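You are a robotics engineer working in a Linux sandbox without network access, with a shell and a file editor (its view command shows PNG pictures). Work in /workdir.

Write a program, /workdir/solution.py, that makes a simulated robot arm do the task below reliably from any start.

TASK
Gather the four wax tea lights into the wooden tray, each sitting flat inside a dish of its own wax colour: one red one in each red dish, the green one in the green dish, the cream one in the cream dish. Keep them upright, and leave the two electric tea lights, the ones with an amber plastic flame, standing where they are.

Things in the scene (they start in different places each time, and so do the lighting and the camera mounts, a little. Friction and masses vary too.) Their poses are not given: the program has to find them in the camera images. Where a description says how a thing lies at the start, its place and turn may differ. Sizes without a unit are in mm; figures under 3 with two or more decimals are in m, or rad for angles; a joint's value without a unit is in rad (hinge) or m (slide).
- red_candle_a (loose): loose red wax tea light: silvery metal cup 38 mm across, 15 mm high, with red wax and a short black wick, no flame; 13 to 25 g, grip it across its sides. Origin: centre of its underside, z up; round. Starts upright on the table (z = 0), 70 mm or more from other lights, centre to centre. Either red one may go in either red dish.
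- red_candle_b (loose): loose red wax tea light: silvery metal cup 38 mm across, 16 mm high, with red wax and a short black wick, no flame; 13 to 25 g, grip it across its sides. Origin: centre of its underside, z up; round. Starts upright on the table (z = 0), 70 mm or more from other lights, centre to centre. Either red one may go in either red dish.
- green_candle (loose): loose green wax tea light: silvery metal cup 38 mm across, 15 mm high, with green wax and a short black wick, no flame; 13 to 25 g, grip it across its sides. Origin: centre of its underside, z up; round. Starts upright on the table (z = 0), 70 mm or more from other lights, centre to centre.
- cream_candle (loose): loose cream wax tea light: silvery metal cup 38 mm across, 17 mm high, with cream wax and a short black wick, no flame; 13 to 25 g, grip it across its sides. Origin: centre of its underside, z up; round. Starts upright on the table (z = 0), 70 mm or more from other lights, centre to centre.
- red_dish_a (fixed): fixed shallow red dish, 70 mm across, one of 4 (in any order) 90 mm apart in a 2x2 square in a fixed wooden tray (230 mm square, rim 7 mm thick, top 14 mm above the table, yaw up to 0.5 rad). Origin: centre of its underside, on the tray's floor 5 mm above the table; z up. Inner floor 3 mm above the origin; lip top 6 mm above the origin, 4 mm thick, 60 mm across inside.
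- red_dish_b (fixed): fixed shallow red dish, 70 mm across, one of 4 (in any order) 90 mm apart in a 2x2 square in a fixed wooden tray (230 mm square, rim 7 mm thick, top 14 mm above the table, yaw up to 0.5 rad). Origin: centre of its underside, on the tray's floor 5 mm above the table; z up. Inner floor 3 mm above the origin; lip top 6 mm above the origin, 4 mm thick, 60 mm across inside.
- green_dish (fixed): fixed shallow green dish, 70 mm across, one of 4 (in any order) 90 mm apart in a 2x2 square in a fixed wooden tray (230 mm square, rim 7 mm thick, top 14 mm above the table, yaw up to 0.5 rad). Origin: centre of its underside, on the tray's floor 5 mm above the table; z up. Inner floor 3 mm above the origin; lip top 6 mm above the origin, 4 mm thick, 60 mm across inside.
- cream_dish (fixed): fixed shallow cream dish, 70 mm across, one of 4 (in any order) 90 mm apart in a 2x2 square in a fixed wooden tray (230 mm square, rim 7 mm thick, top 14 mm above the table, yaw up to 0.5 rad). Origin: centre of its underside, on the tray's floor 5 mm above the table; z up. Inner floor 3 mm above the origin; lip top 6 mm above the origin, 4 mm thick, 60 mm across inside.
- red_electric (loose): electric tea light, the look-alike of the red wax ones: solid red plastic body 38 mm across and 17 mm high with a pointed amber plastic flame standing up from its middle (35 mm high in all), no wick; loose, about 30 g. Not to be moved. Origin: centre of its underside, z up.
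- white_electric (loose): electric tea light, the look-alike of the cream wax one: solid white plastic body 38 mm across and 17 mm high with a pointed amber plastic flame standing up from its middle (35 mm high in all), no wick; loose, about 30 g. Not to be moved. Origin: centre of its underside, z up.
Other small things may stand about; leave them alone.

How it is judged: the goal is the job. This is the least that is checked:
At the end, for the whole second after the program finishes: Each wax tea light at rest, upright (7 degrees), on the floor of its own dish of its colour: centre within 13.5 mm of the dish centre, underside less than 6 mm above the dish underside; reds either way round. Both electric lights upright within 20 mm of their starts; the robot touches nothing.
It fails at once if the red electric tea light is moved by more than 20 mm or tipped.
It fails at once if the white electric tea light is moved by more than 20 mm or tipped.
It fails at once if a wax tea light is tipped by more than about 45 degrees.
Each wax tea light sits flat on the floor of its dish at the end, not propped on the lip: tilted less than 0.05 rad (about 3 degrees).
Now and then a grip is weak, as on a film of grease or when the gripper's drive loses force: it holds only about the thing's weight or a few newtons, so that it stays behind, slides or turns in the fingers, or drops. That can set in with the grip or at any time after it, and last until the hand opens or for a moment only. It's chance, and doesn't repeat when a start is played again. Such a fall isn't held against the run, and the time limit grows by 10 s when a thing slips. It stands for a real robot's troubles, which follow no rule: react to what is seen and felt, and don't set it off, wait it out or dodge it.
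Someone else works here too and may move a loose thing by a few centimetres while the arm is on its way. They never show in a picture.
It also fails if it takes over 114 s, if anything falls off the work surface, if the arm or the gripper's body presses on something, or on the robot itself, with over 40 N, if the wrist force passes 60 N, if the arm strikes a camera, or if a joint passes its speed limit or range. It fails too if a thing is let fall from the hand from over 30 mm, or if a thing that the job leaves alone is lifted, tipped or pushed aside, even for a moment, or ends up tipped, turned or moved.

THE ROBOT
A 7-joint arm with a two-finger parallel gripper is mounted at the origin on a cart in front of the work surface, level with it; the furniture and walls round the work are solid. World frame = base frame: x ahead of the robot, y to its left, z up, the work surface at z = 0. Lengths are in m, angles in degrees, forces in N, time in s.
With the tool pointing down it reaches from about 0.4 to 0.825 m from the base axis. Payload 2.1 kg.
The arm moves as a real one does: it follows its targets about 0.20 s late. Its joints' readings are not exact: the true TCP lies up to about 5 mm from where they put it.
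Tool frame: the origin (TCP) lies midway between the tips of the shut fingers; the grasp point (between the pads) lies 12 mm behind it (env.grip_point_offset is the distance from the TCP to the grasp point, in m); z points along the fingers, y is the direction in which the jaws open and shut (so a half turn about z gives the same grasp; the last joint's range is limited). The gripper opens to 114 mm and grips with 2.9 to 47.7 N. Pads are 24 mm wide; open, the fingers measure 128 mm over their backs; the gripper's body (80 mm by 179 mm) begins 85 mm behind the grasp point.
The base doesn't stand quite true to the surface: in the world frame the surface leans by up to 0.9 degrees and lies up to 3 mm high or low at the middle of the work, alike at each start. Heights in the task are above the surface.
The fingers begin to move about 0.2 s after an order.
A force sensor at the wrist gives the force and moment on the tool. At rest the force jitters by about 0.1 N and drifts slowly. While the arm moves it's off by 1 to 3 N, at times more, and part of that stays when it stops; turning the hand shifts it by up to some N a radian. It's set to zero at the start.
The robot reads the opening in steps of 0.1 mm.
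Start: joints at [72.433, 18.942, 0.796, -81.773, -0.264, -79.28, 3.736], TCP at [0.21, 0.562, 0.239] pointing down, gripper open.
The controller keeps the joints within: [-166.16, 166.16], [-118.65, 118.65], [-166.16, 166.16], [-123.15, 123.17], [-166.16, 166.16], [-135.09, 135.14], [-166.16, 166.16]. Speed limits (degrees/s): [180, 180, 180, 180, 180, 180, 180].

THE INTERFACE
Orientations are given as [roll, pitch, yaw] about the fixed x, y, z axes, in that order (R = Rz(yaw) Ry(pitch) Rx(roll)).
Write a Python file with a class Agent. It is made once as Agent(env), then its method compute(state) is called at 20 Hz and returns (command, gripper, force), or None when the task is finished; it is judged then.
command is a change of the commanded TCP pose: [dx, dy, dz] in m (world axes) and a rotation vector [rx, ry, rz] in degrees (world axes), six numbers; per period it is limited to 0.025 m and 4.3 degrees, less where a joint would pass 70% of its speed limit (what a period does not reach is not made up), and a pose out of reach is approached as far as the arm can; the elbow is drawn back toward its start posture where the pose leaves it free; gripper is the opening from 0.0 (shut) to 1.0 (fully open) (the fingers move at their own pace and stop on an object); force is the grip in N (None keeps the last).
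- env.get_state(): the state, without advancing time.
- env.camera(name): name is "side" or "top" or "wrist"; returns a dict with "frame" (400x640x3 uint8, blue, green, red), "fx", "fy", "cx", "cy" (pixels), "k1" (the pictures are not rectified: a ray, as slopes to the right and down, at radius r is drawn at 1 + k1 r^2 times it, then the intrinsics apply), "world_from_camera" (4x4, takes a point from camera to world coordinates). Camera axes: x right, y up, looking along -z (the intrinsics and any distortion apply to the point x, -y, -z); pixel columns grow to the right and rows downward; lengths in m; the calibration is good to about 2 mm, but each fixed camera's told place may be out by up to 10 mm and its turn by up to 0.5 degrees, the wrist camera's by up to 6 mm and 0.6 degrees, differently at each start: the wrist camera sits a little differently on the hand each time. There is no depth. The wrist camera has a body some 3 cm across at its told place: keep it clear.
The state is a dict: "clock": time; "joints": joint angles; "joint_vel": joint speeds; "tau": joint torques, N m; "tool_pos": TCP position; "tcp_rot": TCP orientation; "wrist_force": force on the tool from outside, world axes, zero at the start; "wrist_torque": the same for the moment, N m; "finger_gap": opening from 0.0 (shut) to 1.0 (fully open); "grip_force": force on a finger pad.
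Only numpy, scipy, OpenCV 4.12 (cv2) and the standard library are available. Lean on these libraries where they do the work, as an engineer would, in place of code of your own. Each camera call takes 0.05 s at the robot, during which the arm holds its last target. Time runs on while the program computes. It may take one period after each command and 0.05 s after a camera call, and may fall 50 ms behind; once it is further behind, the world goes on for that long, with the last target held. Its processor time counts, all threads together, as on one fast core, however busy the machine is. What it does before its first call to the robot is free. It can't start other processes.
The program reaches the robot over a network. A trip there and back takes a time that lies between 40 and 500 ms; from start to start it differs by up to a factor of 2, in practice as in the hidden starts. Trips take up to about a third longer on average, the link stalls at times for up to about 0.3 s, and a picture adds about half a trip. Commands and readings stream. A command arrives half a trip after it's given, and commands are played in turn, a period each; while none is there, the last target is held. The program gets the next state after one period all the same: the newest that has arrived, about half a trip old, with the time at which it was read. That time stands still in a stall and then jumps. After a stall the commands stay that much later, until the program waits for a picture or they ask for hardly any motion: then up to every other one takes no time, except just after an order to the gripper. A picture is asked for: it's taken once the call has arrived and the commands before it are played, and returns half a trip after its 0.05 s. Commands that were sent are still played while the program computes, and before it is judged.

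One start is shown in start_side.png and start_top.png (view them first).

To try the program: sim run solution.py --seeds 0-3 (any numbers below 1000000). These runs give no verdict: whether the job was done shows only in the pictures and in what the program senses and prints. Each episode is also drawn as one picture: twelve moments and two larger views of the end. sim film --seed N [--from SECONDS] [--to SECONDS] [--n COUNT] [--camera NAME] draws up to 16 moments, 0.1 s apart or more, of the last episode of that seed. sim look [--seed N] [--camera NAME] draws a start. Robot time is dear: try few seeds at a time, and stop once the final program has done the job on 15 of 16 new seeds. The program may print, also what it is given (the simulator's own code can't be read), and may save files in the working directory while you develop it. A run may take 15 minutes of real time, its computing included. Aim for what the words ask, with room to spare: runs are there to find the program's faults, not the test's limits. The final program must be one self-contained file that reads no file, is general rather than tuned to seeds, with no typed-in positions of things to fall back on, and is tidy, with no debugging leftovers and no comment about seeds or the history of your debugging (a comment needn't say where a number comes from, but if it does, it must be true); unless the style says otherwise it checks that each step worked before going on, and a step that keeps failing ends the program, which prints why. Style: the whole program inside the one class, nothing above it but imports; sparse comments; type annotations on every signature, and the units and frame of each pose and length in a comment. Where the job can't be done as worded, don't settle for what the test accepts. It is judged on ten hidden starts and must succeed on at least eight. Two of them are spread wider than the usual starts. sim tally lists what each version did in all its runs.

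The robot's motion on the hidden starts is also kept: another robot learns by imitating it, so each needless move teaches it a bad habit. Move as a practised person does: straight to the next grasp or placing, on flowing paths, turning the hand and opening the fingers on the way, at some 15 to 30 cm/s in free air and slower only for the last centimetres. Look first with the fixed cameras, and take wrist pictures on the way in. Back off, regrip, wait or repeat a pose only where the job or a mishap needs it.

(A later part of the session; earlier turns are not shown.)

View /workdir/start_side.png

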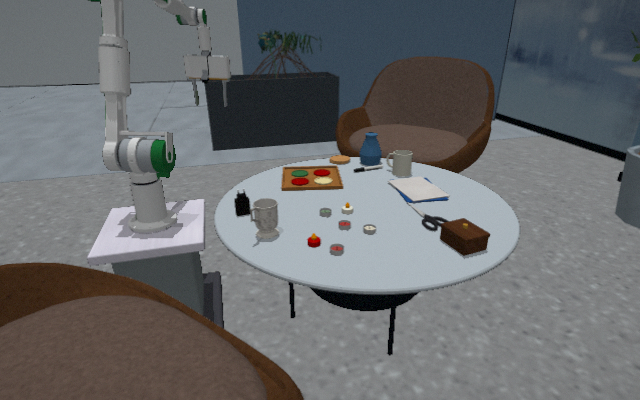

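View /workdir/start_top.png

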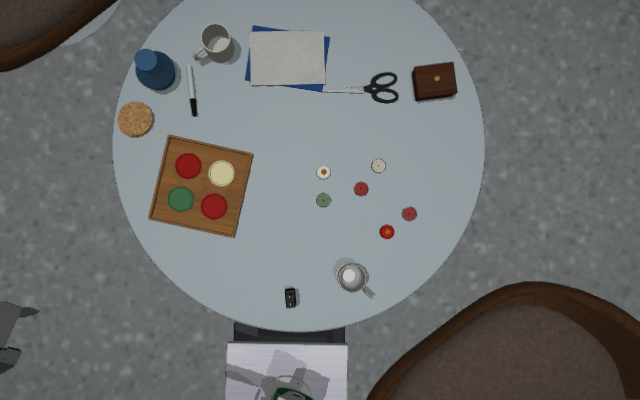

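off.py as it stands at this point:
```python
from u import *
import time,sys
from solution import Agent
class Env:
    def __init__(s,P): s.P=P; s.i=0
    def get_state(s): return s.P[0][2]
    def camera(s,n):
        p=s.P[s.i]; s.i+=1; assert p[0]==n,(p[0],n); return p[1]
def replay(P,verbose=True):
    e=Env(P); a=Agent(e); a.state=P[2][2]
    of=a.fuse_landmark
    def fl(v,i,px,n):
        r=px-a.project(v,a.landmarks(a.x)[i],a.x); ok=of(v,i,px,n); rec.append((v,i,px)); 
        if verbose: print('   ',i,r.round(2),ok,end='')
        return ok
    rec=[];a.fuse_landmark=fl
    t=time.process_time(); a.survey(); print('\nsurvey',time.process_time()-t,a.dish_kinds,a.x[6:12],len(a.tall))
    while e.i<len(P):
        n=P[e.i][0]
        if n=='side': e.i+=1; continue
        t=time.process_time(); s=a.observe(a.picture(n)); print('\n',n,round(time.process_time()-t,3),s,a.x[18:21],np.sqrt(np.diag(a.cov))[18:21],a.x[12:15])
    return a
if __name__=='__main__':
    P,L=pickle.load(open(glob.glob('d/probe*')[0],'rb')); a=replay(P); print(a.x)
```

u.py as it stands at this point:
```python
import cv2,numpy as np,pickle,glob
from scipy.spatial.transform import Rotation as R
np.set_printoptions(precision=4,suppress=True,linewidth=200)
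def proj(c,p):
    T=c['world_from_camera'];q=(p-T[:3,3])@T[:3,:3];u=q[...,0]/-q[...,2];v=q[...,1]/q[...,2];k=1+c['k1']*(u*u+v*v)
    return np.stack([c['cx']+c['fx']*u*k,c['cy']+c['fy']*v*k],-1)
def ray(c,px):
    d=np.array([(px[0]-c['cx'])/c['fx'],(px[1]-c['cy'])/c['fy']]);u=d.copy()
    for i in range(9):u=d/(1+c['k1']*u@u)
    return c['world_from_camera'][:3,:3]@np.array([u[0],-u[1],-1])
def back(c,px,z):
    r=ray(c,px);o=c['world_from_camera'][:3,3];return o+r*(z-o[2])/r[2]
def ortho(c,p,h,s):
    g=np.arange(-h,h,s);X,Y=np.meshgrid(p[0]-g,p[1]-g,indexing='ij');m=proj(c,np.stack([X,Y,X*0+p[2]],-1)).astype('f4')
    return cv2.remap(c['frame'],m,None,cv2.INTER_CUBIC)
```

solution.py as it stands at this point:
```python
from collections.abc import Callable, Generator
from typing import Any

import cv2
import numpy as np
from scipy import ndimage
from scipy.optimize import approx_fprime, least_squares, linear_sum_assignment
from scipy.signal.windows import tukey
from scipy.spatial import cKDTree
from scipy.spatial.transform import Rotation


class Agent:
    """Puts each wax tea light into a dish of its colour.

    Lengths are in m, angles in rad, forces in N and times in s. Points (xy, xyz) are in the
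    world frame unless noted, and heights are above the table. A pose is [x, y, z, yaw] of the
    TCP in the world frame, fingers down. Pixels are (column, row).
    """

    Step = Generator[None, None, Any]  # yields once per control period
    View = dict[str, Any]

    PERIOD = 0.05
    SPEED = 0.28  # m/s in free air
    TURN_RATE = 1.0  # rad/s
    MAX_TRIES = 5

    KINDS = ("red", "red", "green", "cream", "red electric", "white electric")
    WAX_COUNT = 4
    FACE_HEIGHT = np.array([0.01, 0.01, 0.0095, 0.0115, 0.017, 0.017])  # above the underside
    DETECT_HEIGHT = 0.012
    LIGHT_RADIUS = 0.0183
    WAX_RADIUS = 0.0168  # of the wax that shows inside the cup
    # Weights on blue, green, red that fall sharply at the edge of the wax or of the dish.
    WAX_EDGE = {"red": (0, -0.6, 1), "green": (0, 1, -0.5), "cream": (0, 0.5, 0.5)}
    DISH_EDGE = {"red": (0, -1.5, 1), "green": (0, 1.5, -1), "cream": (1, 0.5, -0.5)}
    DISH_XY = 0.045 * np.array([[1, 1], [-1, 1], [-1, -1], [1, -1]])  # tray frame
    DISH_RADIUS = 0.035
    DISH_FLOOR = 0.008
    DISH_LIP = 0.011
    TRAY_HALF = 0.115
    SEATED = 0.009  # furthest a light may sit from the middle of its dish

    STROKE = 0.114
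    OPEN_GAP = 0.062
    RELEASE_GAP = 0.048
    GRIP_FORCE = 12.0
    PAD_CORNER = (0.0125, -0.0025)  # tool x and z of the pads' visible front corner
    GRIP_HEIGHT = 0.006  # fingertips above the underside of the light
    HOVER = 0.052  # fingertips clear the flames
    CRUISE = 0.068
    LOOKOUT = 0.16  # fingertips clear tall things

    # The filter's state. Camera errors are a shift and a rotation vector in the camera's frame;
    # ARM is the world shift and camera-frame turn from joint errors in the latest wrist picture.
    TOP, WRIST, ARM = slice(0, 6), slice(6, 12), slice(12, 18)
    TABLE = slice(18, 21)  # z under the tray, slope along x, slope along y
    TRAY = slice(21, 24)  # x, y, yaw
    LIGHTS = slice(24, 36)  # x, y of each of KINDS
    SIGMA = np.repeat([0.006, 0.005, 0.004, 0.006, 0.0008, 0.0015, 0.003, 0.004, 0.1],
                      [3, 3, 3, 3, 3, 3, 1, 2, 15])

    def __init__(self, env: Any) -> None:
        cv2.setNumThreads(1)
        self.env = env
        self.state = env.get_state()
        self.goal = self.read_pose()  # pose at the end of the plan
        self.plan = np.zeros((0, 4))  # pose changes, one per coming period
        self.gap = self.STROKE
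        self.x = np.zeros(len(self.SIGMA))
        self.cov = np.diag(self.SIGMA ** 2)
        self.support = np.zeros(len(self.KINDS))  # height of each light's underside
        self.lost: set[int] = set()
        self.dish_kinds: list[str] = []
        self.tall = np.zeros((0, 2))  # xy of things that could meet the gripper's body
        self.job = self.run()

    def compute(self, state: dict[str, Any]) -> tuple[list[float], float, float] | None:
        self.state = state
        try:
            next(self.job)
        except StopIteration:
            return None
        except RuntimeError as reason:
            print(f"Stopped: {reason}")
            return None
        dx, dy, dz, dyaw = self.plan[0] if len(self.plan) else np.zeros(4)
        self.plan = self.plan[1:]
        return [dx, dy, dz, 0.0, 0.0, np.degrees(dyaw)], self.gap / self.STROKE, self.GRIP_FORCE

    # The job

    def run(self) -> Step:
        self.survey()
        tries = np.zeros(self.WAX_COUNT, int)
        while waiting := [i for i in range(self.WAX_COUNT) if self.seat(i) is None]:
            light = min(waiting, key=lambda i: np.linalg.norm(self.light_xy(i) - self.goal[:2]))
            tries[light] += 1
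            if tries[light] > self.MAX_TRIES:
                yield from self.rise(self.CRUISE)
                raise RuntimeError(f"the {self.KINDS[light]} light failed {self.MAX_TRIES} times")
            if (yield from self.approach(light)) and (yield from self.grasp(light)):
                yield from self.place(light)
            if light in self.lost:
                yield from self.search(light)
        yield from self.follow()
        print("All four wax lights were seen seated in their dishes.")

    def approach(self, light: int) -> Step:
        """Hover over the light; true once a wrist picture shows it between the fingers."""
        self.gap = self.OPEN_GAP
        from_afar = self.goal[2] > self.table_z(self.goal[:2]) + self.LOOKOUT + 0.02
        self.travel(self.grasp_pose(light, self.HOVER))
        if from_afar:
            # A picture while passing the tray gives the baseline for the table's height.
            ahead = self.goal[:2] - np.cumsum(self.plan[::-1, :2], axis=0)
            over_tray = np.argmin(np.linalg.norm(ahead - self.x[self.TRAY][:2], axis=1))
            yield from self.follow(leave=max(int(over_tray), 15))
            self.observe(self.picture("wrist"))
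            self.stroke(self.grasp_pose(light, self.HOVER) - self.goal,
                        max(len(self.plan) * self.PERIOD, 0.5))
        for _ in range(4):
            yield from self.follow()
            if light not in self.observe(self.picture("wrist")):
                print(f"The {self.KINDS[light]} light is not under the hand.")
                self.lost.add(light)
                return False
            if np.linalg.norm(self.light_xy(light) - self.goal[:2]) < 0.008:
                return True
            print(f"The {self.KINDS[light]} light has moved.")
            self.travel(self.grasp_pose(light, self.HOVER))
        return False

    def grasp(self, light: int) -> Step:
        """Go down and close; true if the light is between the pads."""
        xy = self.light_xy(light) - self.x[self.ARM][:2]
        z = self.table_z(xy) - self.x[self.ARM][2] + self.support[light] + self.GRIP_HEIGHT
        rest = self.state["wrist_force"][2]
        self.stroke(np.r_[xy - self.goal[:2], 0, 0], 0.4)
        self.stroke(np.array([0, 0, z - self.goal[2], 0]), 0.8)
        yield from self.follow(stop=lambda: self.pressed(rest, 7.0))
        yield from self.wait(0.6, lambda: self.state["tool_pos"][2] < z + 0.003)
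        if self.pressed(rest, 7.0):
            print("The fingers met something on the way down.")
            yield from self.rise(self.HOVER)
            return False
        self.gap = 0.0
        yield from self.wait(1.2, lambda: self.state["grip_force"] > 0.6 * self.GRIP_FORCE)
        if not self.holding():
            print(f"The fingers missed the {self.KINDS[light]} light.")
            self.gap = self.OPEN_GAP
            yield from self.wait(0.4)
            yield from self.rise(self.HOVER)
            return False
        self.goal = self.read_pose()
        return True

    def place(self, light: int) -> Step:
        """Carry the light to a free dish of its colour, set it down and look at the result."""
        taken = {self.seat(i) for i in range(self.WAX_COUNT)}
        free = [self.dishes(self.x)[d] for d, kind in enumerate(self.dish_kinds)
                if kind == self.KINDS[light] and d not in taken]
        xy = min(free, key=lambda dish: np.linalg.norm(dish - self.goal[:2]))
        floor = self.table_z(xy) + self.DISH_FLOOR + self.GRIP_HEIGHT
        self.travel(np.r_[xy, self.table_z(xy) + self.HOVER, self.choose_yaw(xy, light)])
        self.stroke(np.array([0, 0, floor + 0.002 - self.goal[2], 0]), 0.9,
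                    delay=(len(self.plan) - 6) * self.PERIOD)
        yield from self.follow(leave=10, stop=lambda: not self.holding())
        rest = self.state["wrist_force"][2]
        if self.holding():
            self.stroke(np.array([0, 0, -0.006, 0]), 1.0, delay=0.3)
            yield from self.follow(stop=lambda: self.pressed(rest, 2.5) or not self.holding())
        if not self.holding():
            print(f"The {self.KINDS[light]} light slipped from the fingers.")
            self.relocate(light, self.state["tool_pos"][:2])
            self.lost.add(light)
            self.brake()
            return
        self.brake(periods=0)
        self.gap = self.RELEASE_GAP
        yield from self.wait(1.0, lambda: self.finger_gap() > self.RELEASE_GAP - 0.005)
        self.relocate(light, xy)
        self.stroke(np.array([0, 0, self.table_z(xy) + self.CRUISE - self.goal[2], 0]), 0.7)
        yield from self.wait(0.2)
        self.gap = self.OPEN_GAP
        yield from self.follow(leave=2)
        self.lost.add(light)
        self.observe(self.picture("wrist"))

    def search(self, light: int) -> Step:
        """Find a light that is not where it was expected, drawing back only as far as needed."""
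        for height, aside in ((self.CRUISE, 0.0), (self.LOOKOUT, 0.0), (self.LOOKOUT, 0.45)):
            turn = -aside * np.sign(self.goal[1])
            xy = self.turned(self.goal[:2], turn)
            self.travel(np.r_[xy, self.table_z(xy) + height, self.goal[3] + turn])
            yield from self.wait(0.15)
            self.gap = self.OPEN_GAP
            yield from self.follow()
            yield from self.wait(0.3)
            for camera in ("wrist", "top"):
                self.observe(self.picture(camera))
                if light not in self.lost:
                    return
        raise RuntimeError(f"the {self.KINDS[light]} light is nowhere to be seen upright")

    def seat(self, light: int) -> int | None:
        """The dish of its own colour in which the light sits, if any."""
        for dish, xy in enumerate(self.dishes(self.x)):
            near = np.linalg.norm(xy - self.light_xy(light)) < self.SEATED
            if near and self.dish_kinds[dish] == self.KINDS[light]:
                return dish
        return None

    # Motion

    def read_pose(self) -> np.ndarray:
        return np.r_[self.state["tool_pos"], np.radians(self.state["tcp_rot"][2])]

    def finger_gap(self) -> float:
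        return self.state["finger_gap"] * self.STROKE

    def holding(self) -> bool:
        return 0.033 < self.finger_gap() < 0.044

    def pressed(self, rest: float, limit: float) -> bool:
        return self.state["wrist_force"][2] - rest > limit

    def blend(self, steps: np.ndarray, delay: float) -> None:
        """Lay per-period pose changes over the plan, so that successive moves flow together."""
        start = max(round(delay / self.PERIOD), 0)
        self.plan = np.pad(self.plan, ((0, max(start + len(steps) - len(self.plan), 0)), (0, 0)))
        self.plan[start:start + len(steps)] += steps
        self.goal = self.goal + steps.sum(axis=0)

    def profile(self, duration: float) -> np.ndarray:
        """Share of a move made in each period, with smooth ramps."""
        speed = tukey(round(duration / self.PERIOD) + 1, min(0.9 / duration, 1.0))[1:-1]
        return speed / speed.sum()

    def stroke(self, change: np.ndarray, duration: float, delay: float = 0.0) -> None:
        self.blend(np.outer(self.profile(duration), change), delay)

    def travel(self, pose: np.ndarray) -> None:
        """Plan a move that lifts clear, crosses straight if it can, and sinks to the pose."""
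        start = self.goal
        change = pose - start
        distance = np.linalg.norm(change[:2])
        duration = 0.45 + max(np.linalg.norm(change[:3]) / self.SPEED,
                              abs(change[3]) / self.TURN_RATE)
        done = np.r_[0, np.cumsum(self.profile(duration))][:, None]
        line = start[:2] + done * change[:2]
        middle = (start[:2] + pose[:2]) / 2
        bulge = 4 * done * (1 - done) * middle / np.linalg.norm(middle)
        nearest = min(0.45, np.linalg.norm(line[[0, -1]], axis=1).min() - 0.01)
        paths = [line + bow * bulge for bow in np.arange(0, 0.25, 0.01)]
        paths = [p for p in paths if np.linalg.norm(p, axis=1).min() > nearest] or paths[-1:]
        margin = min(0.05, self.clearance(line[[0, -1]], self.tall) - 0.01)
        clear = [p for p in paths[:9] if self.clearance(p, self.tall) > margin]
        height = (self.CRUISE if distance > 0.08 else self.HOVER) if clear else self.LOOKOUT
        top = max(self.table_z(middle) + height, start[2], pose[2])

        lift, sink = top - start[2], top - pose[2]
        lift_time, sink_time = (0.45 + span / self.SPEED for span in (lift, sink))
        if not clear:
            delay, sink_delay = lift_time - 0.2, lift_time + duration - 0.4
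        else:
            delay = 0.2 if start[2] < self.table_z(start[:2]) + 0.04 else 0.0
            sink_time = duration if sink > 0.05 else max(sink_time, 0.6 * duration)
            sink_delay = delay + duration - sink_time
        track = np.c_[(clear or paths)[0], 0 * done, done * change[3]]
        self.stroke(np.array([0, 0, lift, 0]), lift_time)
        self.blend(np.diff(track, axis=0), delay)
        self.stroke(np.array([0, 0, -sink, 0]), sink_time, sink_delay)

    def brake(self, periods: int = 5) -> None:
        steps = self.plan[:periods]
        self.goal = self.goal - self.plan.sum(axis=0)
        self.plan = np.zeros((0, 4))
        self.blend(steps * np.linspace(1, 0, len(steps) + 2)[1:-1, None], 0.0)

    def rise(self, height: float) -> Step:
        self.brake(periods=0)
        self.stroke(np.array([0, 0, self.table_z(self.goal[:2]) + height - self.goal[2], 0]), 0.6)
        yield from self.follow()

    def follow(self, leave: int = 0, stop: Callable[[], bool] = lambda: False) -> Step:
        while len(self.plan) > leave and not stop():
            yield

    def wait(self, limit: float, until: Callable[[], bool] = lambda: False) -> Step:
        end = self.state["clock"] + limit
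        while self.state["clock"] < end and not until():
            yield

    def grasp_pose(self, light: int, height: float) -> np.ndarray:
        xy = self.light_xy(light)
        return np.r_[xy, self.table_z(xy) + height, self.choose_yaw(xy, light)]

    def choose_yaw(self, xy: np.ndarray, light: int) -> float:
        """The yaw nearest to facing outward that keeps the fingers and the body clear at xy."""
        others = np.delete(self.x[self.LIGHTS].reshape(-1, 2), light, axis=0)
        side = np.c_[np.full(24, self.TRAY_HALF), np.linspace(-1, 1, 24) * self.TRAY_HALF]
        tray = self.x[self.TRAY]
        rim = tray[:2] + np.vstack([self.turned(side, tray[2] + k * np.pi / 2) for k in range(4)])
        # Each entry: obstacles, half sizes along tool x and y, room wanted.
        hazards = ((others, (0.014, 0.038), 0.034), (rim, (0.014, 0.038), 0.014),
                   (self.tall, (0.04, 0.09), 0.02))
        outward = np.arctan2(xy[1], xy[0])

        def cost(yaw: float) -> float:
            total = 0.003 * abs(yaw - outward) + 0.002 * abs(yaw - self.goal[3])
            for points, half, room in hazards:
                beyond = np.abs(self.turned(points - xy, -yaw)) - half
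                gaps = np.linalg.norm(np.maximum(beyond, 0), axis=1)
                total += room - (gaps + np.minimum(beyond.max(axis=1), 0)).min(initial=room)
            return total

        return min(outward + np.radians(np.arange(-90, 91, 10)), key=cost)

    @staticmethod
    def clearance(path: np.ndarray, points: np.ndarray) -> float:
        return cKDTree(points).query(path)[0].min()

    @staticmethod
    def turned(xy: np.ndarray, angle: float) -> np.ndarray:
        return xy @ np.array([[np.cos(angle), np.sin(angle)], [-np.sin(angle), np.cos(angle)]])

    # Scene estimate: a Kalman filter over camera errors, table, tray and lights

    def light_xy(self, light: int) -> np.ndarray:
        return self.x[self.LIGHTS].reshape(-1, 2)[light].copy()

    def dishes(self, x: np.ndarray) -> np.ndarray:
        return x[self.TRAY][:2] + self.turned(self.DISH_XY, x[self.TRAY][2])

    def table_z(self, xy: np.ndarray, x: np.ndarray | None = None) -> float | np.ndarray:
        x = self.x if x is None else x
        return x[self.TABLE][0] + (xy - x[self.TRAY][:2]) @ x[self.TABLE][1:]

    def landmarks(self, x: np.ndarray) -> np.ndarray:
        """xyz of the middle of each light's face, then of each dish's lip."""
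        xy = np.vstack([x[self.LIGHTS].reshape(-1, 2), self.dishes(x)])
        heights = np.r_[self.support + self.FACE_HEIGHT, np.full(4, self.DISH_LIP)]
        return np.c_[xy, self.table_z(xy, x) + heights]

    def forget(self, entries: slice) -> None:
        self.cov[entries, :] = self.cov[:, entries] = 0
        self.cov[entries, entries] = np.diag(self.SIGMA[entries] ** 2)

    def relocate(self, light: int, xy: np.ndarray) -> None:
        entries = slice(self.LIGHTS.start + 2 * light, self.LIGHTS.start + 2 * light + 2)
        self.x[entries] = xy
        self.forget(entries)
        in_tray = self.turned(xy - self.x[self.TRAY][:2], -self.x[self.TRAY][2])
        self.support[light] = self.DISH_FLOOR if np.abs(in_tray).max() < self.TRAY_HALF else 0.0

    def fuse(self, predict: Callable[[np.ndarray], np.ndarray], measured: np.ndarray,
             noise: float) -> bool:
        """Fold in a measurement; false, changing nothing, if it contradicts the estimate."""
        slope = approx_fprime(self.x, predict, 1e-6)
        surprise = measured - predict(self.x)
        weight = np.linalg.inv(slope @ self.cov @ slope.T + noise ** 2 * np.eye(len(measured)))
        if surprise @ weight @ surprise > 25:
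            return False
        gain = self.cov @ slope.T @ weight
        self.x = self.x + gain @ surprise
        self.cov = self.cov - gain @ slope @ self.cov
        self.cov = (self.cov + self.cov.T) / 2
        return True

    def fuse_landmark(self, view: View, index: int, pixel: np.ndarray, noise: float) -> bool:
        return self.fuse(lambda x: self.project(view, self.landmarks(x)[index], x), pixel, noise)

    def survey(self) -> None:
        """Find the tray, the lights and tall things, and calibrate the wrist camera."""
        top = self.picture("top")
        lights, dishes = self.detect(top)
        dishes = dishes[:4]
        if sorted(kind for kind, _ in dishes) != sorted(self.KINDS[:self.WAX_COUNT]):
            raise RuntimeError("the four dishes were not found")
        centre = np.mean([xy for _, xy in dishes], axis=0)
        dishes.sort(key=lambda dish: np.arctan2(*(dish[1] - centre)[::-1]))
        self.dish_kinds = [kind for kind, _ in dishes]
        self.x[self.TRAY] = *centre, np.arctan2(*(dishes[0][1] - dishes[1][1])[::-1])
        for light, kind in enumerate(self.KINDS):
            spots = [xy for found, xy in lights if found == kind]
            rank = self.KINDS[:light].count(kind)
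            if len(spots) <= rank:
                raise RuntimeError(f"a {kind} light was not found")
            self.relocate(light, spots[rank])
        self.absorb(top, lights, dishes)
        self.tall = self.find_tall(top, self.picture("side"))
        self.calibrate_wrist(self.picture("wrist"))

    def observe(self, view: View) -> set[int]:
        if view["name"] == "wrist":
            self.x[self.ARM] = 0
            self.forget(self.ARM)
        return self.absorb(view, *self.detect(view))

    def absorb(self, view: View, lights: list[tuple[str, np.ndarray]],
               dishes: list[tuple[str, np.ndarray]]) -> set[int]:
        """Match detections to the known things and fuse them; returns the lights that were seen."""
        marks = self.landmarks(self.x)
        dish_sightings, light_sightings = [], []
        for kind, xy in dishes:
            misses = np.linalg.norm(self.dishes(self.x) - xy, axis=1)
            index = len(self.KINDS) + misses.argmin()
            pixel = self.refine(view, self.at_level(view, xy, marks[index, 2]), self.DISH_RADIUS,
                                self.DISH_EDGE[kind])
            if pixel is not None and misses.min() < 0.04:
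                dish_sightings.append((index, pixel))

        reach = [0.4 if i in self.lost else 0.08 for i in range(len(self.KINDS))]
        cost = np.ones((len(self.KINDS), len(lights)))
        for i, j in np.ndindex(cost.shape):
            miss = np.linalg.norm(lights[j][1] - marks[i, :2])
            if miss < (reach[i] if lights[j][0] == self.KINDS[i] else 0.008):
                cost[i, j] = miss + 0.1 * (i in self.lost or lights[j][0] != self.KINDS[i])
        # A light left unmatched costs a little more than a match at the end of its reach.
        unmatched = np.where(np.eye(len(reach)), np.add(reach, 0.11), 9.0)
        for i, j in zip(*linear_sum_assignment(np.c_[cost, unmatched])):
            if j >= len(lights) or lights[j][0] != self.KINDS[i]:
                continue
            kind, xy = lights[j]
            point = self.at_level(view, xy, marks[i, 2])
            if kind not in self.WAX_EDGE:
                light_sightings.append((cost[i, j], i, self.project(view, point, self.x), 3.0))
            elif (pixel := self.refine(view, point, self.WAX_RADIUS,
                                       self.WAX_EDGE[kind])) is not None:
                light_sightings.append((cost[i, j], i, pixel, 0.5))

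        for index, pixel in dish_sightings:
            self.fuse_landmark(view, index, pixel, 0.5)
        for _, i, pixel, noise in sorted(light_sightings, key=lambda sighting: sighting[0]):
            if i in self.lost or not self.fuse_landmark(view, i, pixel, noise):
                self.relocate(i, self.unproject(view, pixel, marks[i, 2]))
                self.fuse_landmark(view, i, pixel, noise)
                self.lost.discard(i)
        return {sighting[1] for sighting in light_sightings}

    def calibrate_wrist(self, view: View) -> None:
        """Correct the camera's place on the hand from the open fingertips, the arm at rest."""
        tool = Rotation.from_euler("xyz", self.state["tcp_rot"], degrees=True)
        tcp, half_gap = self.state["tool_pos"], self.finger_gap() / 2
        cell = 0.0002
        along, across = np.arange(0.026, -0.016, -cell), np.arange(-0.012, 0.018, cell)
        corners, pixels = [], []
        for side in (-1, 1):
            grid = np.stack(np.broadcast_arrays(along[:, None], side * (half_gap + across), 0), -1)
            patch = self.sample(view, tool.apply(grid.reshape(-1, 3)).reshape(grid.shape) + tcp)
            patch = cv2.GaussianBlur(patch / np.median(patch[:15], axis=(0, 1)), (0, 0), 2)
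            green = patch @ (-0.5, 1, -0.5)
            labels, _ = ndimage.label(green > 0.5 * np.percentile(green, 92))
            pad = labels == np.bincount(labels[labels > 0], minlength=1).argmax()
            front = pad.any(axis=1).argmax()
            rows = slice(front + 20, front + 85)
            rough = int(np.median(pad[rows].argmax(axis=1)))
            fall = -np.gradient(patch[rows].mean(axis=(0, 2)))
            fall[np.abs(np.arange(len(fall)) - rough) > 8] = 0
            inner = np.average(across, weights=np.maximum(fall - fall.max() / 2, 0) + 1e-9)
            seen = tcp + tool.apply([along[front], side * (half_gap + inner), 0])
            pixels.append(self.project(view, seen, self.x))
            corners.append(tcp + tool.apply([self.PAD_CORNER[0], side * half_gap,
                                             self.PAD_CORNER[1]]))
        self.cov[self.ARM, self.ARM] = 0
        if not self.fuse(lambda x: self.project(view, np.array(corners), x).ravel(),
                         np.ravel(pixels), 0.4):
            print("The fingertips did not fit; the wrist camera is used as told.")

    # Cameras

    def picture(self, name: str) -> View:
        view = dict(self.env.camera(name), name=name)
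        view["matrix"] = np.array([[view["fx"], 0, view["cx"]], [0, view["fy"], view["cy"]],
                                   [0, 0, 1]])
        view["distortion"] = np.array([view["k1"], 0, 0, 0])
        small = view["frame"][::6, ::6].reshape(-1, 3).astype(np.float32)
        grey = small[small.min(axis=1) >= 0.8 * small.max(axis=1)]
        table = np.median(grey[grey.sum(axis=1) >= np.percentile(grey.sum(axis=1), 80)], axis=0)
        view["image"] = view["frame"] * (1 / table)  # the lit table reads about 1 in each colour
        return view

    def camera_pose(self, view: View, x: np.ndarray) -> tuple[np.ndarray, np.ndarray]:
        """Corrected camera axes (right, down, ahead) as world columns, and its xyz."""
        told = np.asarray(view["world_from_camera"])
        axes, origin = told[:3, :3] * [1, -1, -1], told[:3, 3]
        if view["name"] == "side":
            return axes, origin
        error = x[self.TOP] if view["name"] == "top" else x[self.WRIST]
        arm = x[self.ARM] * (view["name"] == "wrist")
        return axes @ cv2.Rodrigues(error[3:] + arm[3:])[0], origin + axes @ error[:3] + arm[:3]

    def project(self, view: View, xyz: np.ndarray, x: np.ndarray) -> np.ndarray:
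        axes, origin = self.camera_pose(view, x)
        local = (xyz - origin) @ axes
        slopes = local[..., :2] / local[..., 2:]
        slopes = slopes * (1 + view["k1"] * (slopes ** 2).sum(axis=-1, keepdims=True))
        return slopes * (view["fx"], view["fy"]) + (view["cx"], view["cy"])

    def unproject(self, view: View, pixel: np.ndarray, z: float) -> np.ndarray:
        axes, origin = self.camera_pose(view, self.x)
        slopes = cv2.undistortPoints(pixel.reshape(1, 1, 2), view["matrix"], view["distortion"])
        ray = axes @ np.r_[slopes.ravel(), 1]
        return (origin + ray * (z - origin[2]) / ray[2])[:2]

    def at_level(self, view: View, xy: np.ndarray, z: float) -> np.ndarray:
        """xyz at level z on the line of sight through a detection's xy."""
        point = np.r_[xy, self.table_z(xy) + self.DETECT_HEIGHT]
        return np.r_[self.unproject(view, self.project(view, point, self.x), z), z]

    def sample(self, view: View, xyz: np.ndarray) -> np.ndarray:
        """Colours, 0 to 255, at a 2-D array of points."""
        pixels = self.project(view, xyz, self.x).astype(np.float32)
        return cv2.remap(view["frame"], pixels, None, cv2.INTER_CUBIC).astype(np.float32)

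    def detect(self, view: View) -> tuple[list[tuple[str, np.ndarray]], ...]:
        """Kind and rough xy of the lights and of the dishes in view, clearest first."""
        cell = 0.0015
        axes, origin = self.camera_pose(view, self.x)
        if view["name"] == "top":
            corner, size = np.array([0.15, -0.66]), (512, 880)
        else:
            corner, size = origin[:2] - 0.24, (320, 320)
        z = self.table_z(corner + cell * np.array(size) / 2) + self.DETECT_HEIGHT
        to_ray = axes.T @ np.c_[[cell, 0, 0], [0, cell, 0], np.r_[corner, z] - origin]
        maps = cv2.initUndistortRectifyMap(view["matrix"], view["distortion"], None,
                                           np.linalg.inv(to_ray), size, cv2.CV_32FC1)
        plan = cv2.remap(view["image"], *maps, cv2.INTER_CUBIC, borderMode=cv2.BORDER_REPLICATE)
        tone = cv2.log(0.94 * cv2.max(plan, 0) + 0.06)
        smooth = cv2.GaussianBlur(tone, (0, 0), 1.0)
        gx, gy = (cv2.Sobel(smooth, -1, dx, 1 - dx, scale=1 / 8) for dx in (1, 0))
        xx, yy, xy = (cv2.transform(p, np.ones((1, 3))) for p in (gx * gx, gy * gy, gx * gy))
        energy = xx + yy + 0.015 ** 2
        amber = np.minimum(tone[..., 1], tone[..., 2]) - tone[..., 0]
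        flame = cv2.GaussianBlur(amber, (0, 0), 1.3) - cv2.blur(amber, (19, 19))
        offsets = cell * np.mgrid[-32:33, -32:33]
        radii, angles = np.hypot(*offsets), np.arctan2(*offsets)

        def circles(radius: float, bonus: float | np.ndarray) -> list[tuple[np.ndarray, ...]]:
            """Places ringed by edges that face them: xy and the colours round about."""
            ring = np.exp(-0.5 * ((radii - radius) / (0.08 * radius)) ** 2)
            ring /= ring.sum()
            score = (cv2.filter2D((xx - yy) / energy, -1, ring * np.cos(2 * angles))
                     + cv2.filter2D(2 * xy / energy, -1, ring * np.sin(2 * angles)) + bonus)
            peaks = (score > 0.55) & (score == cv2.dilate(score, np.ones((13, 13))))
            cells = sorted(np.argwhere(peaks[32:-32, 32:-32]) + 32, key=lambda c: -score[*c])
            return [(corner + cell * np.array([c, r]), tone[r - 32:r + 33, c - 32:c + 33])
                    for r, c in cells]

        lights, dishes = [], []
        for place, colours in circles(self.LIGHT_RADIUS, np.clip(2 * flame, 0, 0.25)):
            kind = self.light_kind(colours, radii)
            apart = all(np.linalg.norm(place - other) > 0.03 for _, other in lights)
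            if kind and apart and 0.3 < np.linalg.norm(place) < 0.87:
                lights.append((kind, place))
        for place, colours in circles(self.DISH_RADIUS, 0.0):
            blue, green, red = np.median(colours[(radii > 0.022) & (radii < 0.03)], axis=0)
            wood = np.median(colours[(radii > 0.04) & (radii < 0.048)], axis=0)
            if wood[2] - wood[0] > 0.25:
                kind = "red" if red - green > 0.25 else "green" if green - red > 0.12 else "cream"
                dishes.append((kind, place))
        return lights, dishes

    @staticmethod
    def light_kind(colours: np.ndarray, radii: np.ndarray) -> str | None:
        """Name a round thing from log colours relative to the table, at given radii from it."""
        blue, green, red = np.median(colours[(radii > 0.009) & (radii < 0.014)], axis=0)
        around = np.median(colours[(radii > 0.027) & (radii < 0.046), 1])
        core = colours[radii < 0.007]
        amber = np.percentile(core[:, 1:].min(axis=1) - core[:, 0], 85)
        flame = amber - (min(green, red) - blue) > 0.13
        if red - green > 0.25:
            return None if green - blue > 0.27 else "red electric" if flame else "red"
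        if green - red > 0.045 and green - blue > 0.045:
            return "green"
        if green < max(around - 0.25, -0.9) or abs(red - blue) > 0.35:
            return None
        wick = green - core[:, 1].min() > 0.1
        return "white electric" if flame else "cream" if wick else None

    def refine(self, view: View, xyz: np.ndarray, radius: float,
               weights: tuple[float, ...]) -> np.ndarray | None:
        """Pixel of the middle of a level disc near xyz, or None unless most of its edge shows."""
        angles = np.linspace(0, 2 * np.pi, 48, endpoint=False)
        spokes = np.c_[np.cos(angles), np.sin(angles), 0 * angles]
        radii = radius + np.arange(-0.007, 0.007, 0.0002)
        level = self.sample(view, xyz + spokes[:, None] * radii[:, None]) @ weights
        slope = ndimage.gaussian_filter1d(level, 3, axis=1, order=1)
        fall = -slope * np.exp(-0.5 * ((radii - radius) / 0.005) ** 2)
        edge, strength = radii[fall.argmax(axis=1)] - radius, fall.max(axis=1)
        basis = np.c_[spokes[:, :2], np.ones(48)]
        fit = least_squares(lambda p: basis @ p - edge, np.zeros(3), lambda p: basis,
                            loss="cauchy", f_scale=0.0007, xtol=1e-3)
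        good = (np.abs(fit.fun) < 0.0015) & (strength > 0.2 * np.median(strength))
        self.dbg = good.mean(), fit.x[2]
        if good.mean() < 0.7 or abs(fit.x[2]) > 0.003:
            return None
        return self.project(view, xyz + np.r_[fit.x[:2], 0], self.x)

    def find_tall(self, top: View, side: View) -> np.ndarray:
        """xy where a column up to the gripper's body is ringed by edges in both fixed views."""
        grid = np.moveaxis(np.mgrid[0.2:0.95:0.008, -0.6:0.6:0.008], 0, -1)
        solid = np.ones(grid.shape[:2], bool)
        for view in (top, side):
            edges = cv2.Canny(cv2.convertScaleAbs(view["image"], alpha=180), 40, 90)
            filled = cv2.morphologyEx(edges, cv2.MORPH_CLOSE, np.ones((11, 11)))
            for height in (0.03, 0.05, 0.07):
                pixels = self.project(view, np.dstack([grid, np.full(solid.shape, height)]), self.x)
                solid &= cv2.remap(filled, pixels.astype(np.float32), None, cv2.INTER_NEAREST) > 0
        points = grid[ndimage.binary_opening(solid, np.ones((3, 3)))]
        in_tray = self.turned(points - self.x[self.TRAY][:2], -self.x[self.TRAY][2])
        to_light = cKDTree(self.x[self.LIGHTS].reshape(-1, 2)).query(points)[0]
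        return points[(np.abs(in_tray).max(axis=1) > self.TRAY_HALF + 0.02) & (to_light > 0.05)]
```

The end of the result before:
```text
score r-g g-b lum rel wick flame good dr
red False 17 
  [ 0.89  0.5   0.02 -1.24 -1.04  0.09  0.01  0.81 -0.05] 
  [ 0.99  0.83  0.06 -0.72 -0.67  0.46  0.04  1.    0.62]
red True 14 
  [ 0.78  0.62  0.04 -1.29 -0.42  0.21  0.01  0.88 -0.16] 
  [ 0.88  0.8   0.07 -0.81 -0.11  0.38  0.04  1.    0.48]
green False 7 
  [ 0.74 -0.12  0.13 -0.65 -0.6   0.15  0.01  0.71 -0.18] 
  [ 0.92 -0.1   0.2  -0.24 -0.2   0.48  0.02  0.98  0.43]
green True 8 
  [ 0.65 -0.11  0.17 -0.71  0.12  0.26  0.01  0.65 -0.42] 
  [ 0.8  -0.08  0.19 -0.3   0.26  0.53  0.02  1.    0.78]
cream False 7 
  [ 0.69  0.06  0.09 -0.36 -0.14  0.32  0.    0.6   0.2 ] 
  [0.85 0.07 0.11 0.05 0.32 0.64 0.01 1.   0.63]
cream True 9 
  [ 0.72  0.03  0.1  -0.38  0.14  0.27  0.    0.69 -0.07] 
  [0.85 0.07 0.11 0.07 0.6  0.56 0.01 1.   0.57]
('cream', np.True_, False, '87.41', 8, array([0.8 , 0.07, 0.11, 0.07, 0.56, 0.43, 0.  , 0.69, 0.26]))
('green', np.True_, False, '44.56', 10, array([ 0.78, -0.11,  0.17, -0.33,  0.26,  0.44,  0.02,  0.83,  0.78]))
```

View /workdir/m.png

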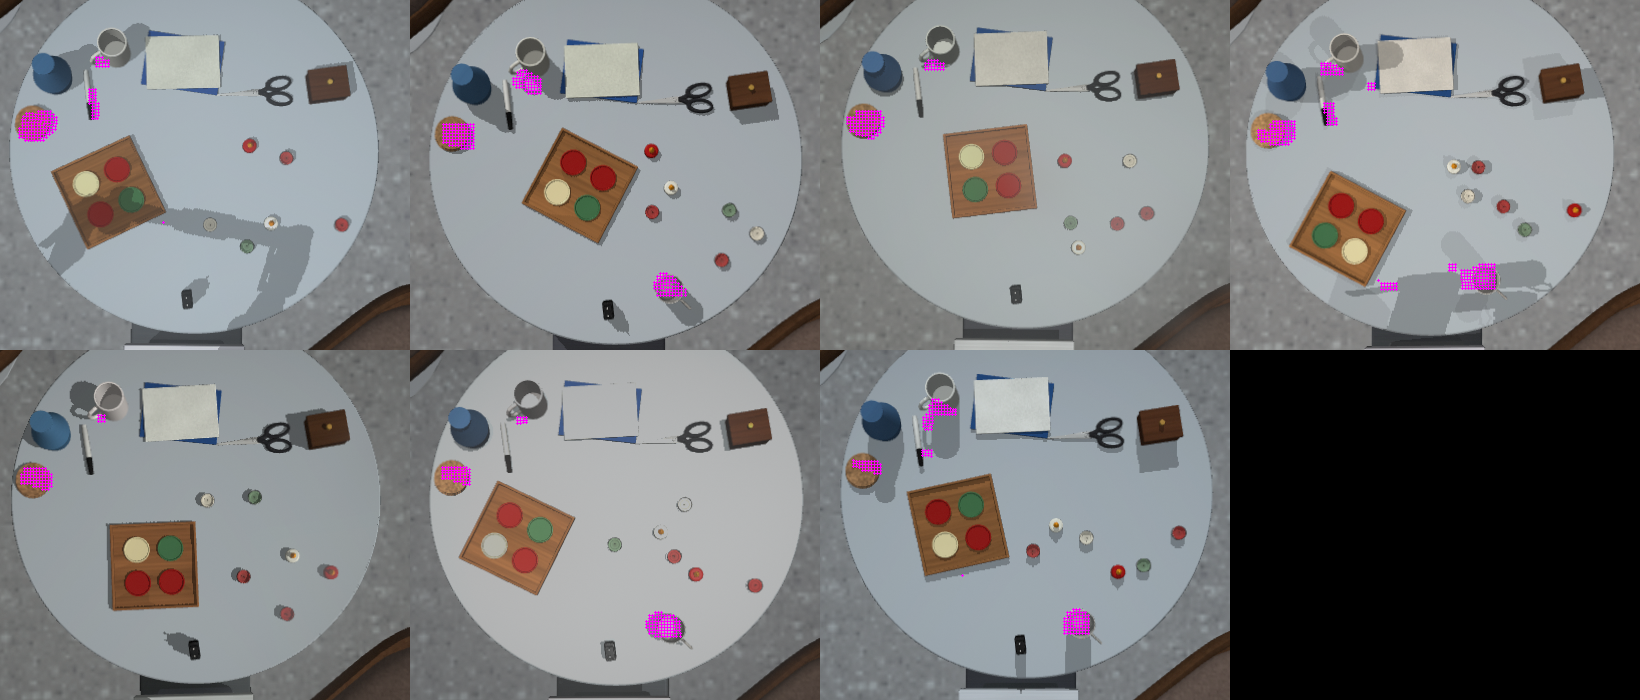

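```bash
cd /workdir; python3 - <<'E'
s=open('solution.py').read()
def rep(a,b):
    global s
    assert s.count(a)==1,a
    s=s.replace(a,b)
def between(a,b,new):
    global s
    i=s.index(a);j=s.index(b,i);s=s[:i]+new+s[j:]
rep("        self.dbg = good.mean(), fit.x[2]\n","")
rep("from collections.abc","from collections import deque\nfrom collections.abc")
rep("        self.gap = self.STROKE\n","        self.gap = self.STROKE\n        self.recent_force: deque[float] = deque(maxlen=20)  # upward, on the tool\n")
rep("        self.state = state\n","        self.state = state\n        self.recent_force.append(state[\"wrist_force\"][2])\n")
between("    def run(self)","    def seat(self",'''    def run(self) -> Step:
        self.survey()
        tries = np.zeros(self.WAX_COUNT, int)
        while waiting := self.unseated():
            light = min(waiting, key=lambda i: np.linalg.norm(self.light_xy(i) - self.goal[:2]))
            tries[light] += 1
            if tries[light] > self.MAX_TRIES:
                yield from self.follow()
                raise RuntimeError(f"the {self.KINDS[light]} light failed {self.MAX_TRIES} times")
            if (yield from self.approach(light)) and (yield from self.grasp(light)):
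                yield from self.place(light)
            if light in self.lost:
                yield from self.search(light)
            if not self.unseated():
                yield from self.follow()
                self.observe(self.picture("top"))
        print("All four wax lights were seen seated in their dishes.")

    def approach(self, light: int) -> Step:
        """Hover over the light; true once a wrist picture shows it between the fingers."""
        self.gap = self.OPEN_GAP
        from_afar = self.goal[2] > self.table_z(self.goal[:2]) + self.LOOKOUT + 0.02
        self.travel(self.grasp_pose(light))
        if from_afar:
            # A picture while passing the tray gives the baseline for the table's height.
            ahead = self.goal[:2] - np.cumsum(self.plan[::-1, :2], axis=0)
            over_tray = np.argmin(np.linalg.norm(ahead - self.x[self.TRAY][:2], axis=1))
            yield from self.follow(leave=max(int(over_tray), 15))
            self.observe(self.picture("wrist"))
            self.stroke(self.grasp_pose(light) - self.goal, max(len(self.plan) * self.PERIOD, 0.5))
        for _ in range(4):
            yield from self.follow()
            # The arm is still coasting, so a finger may hide the light in the first picture.
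            if not any(light in self.observe(self.picture("wrist")) for _ in range(2)):
                print(f"The {self.KINDS[light]} light is not under the hand.")
                self.lost.add(light)
                return False
            if np.linalg.norm(self.light_xy(light) - self.goal[:2]) < 0.008:
                return self.seat(light) is None
            print(f"The {self.KINDS[light]} light has moved.")
            self.travel(self.grasp_pose(light))
        return False

    def grasp(self, light: int) -> Step:
        """Go down and close; true if the light is held firmly."""
        xy = self.light_xy(light) - self.x[self.ARM][:2]
        z = self.table_z(xy) - self.x[self.ARM][2] + self.support[light] + self.GRIP_HEIGHT
        blocked = self.force_guard(6.0)

        def arrived() -> bool:
            return np.linalg.norm(self.state["tool_pos"] - self.goal[:3]) < 0.007

        self.stroke(np.r_[xy - self.goal[:2], 0, 0], 0.4)
        self.stroke(np.array([0, 0, z - self.goal[2], 0]), 0.8)
        yield from self.follow(stop=blocked)
        yield from self.wait(1.2, lambda: blocked() or arrived())
        if blocked() or not arrived():
            print(f"The fingers did not get down round the {self.KINDS[light]} light.")
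            self.support[light] += 0.002
            yield from self.back_off()
            return False
        for _ in range(2):
            self.gap = 0.0
            yield from self.wait(1.3, lambda: self.firm() or self.finger_gap() < 0.025)
            if self.holding() and self.firm():
                self.goal = self.read_pose()
                return True
            weak = self.holding()
            print(f"The grip on the {self.KINDS[light]} light {'is weak' if weak else 'missed'}.")
            self.gap = self.OPEN_GAP
            yield from self.wait(1.2, lambda: self.finger_gap() > self.RELEASE_GAP)
            if not weak:
                break
        yield from self.back_off()
        return False

    def place(self, light: int) -> Step:
        """Carry the light to a free dish of its colour, set it down and look at the result."""
        taken = {self.seat(i) for i in range(self.WAX_COUNT)}
        free = [self.dishes(self.x)[d] for d, kind in enumerate(self.dish_kinds)
                if kind == self.KINDS[light] and d not in taken]
        xy = min(free, key=lambda dish: np.linalg.norm(dish - self.goal[:2]))
        hang = self.goal[2] - self.table_z(self.goal[:2]) - self.support[light]
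        touchdown = self.table_z(xy) + self.DISH_FLOOR + hang
        self.travel(np.r_[xy, self.table_z(xy) + self.HOVER, self.choose_yaw(xy, light)])
        self.stroke(np.array([0, 0, touchdown + 0.001 - self.goal[2], 0]), 0.8,
                    delay=(len(self.plan) - 6) * self.PERIOD)
        yield from self.follow(leave=4, stop=lambda: not self.holding())
        landed = self.force_guard(2.0)
        if self.holding():
            self.stroke(np.array([0, 0, -0.004, 0]), 0.7)
            yield from self.follow(stop=lambda: landed() or not self.holding())
        self.brake()
        self.relocate(light, self.state["tool_pos"][:2])
        self.lost.add(light)  # until a picture shows where it is
        if not self.holding():
            print(f"The {self.KINDS[light]} light slipped from the fingers.")
            return
        self.gap = self.RELEASE_GAP
        yield from self.wait(1.2, lambda: self.finger_gap() > self.RELEASE_GAP - 0.007)
        self.stroke(np.array([0, 0, self.table_z(xy) + self.CRUISE - self.goal[2], 0]), 0.7)
        yield from self.wait(0.15)
        self.gap = self.OPEN_GAP
        yield from self.follow(leave=2)
        self.observe(self.picture("wrist"))

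    def search(self, light: int) -> Step:
        """Find a light that is not where it was expected, drawing back only as far as needed."""
        for height, aside in ((self.CRUISE, 0.0), (self.LOOKOUT, 0.0), (self.LOOKOUT, 0.45)):
            turn = -aside * np.sign(self.goal[1])
            xy = self.turned(self.goal[:2], turn)
            self.travel(np.r_[xy, self.table_z(xy) + height, self.goal[3] + turn])
            yield from self.follow(leave=4)
            self.gap = self.OPEN_GAP
            yield from self.wait(0.5)
            for camera in ("wrist", "top"):
                self.observe(self.picture(camera))
                if light not in self.lost:
                    return
        raise RuntimeError(f"the {self.KINDS[light]} light is nowhere to be seen upright")

    def unseated(self) -> list[int]:
        return [light for light in range(self.WAX_COUNT) if self.seat(light) is None]

''')
between("    def holding(","    def blend(",'''    def holding(self) -> bool:
        return 0.03 < self.finger_gap() < 0.044

    def firm(self) -> bool:
        return self.state["grip_force"] > 0.6 * self.GRIP_FORCE

    def force_guard(self, limit: float) -> Callable[[], bool]:
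        """A test for an upward force of more than the limit beyond the present level."""
        rest = np.median(self.recent_force)
        return lambda: self.recent_force[-1] - rest > limit

''')
between("    def rise(","    def follow(",'''    def back_off(self) -> Step:
        """Rise to hovering height and take up the pose that the arm has really reached."""
        self.brake(periods=0)
        rise = self.table_z(self.goal[:2]) + self.HOVER - self.goal[2]
        self.stroke(np.array([0, 0, rise, 0]), 0.6)
        yield from self.follow()
        yield from self.wait(0.6)
        self.goal = self.read_pose()

''')
rep("def grasp_pose(self, light: int, height: float)","def grasp_pose(self, light: int)")
rep("return np.r_[xy, self.table_z(xy) + height, self.choose_yaw(xy, light)]","return np.r_[xy, self.table_z(xy) + self.HOVER, self.choose_yaw(xy, light)]")
between("            if kind not in self.WAX_EDGE:","        for index, pixel in dish_sightings",'''            pixel, noise = None, 0.5
            if kind in self.WAX_EDGE:
                pixel = self.refine(view, point, self.WAX_RADIUS, self.WAX_EDGE[kind])
            if pixel is None:
                pixel, noise = self.project(view, point, self.x), 2.5
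            light_sightings.append((cost[i, j], i, pixel, noise))

''')
rep('''                         np.ravel(pixels), 0.4):''','''                         np.ravel(pixels), np.array([0.4, 1.2, 0.4, 1.2])):''')
rep("             noise: float) -> bool:\n        \"\"\"Fold","             noise: float | np.ndarray) -> bool:\n        \"\"\"Fold")
rep("column up to the gripper's body is ringed by edges in both fixed views","column up to near the gripper's body shows no bare table in either view")
rep('''            filled = cv2.morph''','''            edges[view["image"].min(axis=2) < 0.4] = 255
            filled = cv2.morph''')
open('solution.py','w').write(s)
w=open('wrap.txt').read()
a=w.index("        if s.TOUCH");b=w.index("        off=s.light")
w=w[:a]+w[b:]
w=w.replace("'h %.1f gap %.1f'%((s.state['tool_pos'][2]-s.table_z(s.goal[:2]))*1000","'trueh %.1f gap %.1f'%((s.state['tool_pos'][2]-(-.0019+.0041*(s.goal[0]-.55)-.0032*s.goal[1]))*1000")
w=w.replace("""r=Base.observe(s,v); print(f"  t={s.state['clock']:.2f} {v['name']} saw",sorted(map(int,r)),(s.x[18:21]*1000).round(1)); return r""","r=Base.observe(s,v); return r")
w=w.replace("        if c is None: pickle","        if c is None: print('  final',(np.linalg.norm(s.dishes(s.x)[None]-s.x[24:32].reshape(4,1,2),axis=2).min(1)*1000).round(1),'pics',len(s.pics)); pickle")
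open('wrap.txt','w').write(w)
E
python3 mar.py | tail -4
cat > sv.py <<'E'
from off import *
import os
P,L=pickle.load(open(glob.glob('d/probe*')[0],'rb'))
bad=0
for f in sorted(glob.glob('looks/top_*.png'),key=lambda f:int(f[10:-4])):
    Q=[(P[0][0],dict(P[0][1],frame=cv2.imread(f)),*P[0][2:])]+P[1:]
    e=Env(Q);a=Agent(e);li,di=a.detect(a.picture('top'))
    k=sorted(k for k,_ in li);d=sorted(k for k,_ in di)
    if k!=sorted(a.KINDS) or d!=sorted(a.KINDS[:4]): print(f,[(k,p.round(2)) for k,p in li],[k for k,_ in di])
print('done')
E
python3 sv.py
python3 -c "
from u import *
for f,t0,i in (('d/run1799222430.07.pkl',21.7,1),('d/run1799222587.41.pkl',3.0,1),('d/run1799222587.18.pkl',3.7,0),('d/run1799222644.56.pkl',4.2,0)):
  P,L,_=pickle.load(open(f,'rb'));x=[p for p in P[3:] if p[2]['clock']<t0][-1][3]['x']
  s=min(L,key=lambda l:abs(l[0]['clock']-t0))[0];print(s['tool_pos'],x[24:28],[round(p[2]['clock'],1) for p in P])
  J=np.array([l[0]['joints'] for l in L]);print(J.min(0).round(),J.max(0).round(),min(np.hypot(*l[0]['tool_pos'][:2]) for l in L))
"
```

View /workdir/m.png

```text
  [0.85 0.07 0.11 0.05 0.05 0.69 0.03 1.   0.63]
cream True 9 
  [ 0.71  0.03  0.1  -0.38  0.14  0.29  0.    0.67 -0.09] 
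  [0.85 0.07 0.11 0.07 0.6  0.57 0.01 1.   0.57]
looks/top_43.png [('red electric', array([ 0.64, -0.11])), ('red', array([ 0.6 , -0.25])), ('red', array([ 0.45, -0.23])), ('white electric', array([ 0.53, -0.35])), ('green', array([ 0.57, -0.14])), ('cream', array([ 0.72, -0.1 ])), ('cream', array([ 0.83, -0.25]))] ['cream', 'red', 'red', 'green']
looks/top_52.png [('red electric', array([ 0.51, -0.4 ])), ('white electric', array([ 0.64, -0.08])), ('red', array([ 0.53, -0.21])), ('red', array([ 0.63, -0.15])), ('green', array([ 0.46, -0.26])), ('cream', array([ 0.56, -0.11])), ('cream', array([ 0.81, -0.25]))] ['red', 'red', 'green', 'cream']
looks/top_70.png [('red electric', array([ 0.69, -0.15])), ('white electric', array([ 0.48, -0.2 ])), ('red', array([ 0.47, -0.39])), ('red', array([ 0.65, -0.25])), ('green', array([ 0.43, -0.14])), ('cream', array([ 0.49, -0.04])), ('green', array([0.57, 0.14]))] ['cream', 'red', 'green', 'red']
done
[ 0.5902 -0.0432  0.0642] [ 0.4743 -0.4202  0.6539 -0.2702] [0.0, 0.0, 0.0, 2.6, 4.6, 10.3, 11.2, 11.2, 12.7, 14.9, 20.4, 22.5, 23.1, 29.6, 32.6, 39.1]
[ -35.    5.  -27. -117.   -6.  -79.   -4.] [ 72.  40.  14. -76.  10. -44.   9.] 0.44062908983884036
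[0.4444 0.0908 0.1087] [ 0.3573 -0.2662  0.4594 -0.1517] [0.0, 0.0, 0.0, 2.8, 4.0, 4.6, 12.2, 13.6, 21.3, 23.1, 30.8, 32.6, 36.8, 45.0]
[ -16.   11.  -27. -118.   -2.  -79.   -6.] [ 72.  41.   4. -77.  13. -43.   8.] 0.43995191923880406
[ 0.4607 -0.0587  0.0675] [ 0.454  -0.2663  0.4825 -0.3454] [0.0, 0.0, 0.0, 2.9, 3.9, 11.6, 12.5, 14.5, 22.3, 24.1, 32.4, 34.7, 43.1]
[ -31.   12.  -27. -111.   -6.  -79.   -7.] [ 72.  42.  10. -76.  13. -46.   8.] 0.45620291855763057
[ 0.526  -0.0357  0.1911] [ 0.5234 -0.0254  0.5738 -0.4105] [0.0, 0.0, 0.0, 2.9, 4.7, 5.2, 12.5, 14.2, 22.0, 24.4, 31.7, 34.3, 42.2]
[ -34.    4.  -25. -106.   -8.  -79.   -3.] [ 72.  43.  13. -75.   8. -48.   9.] 0.44889717829966846
```

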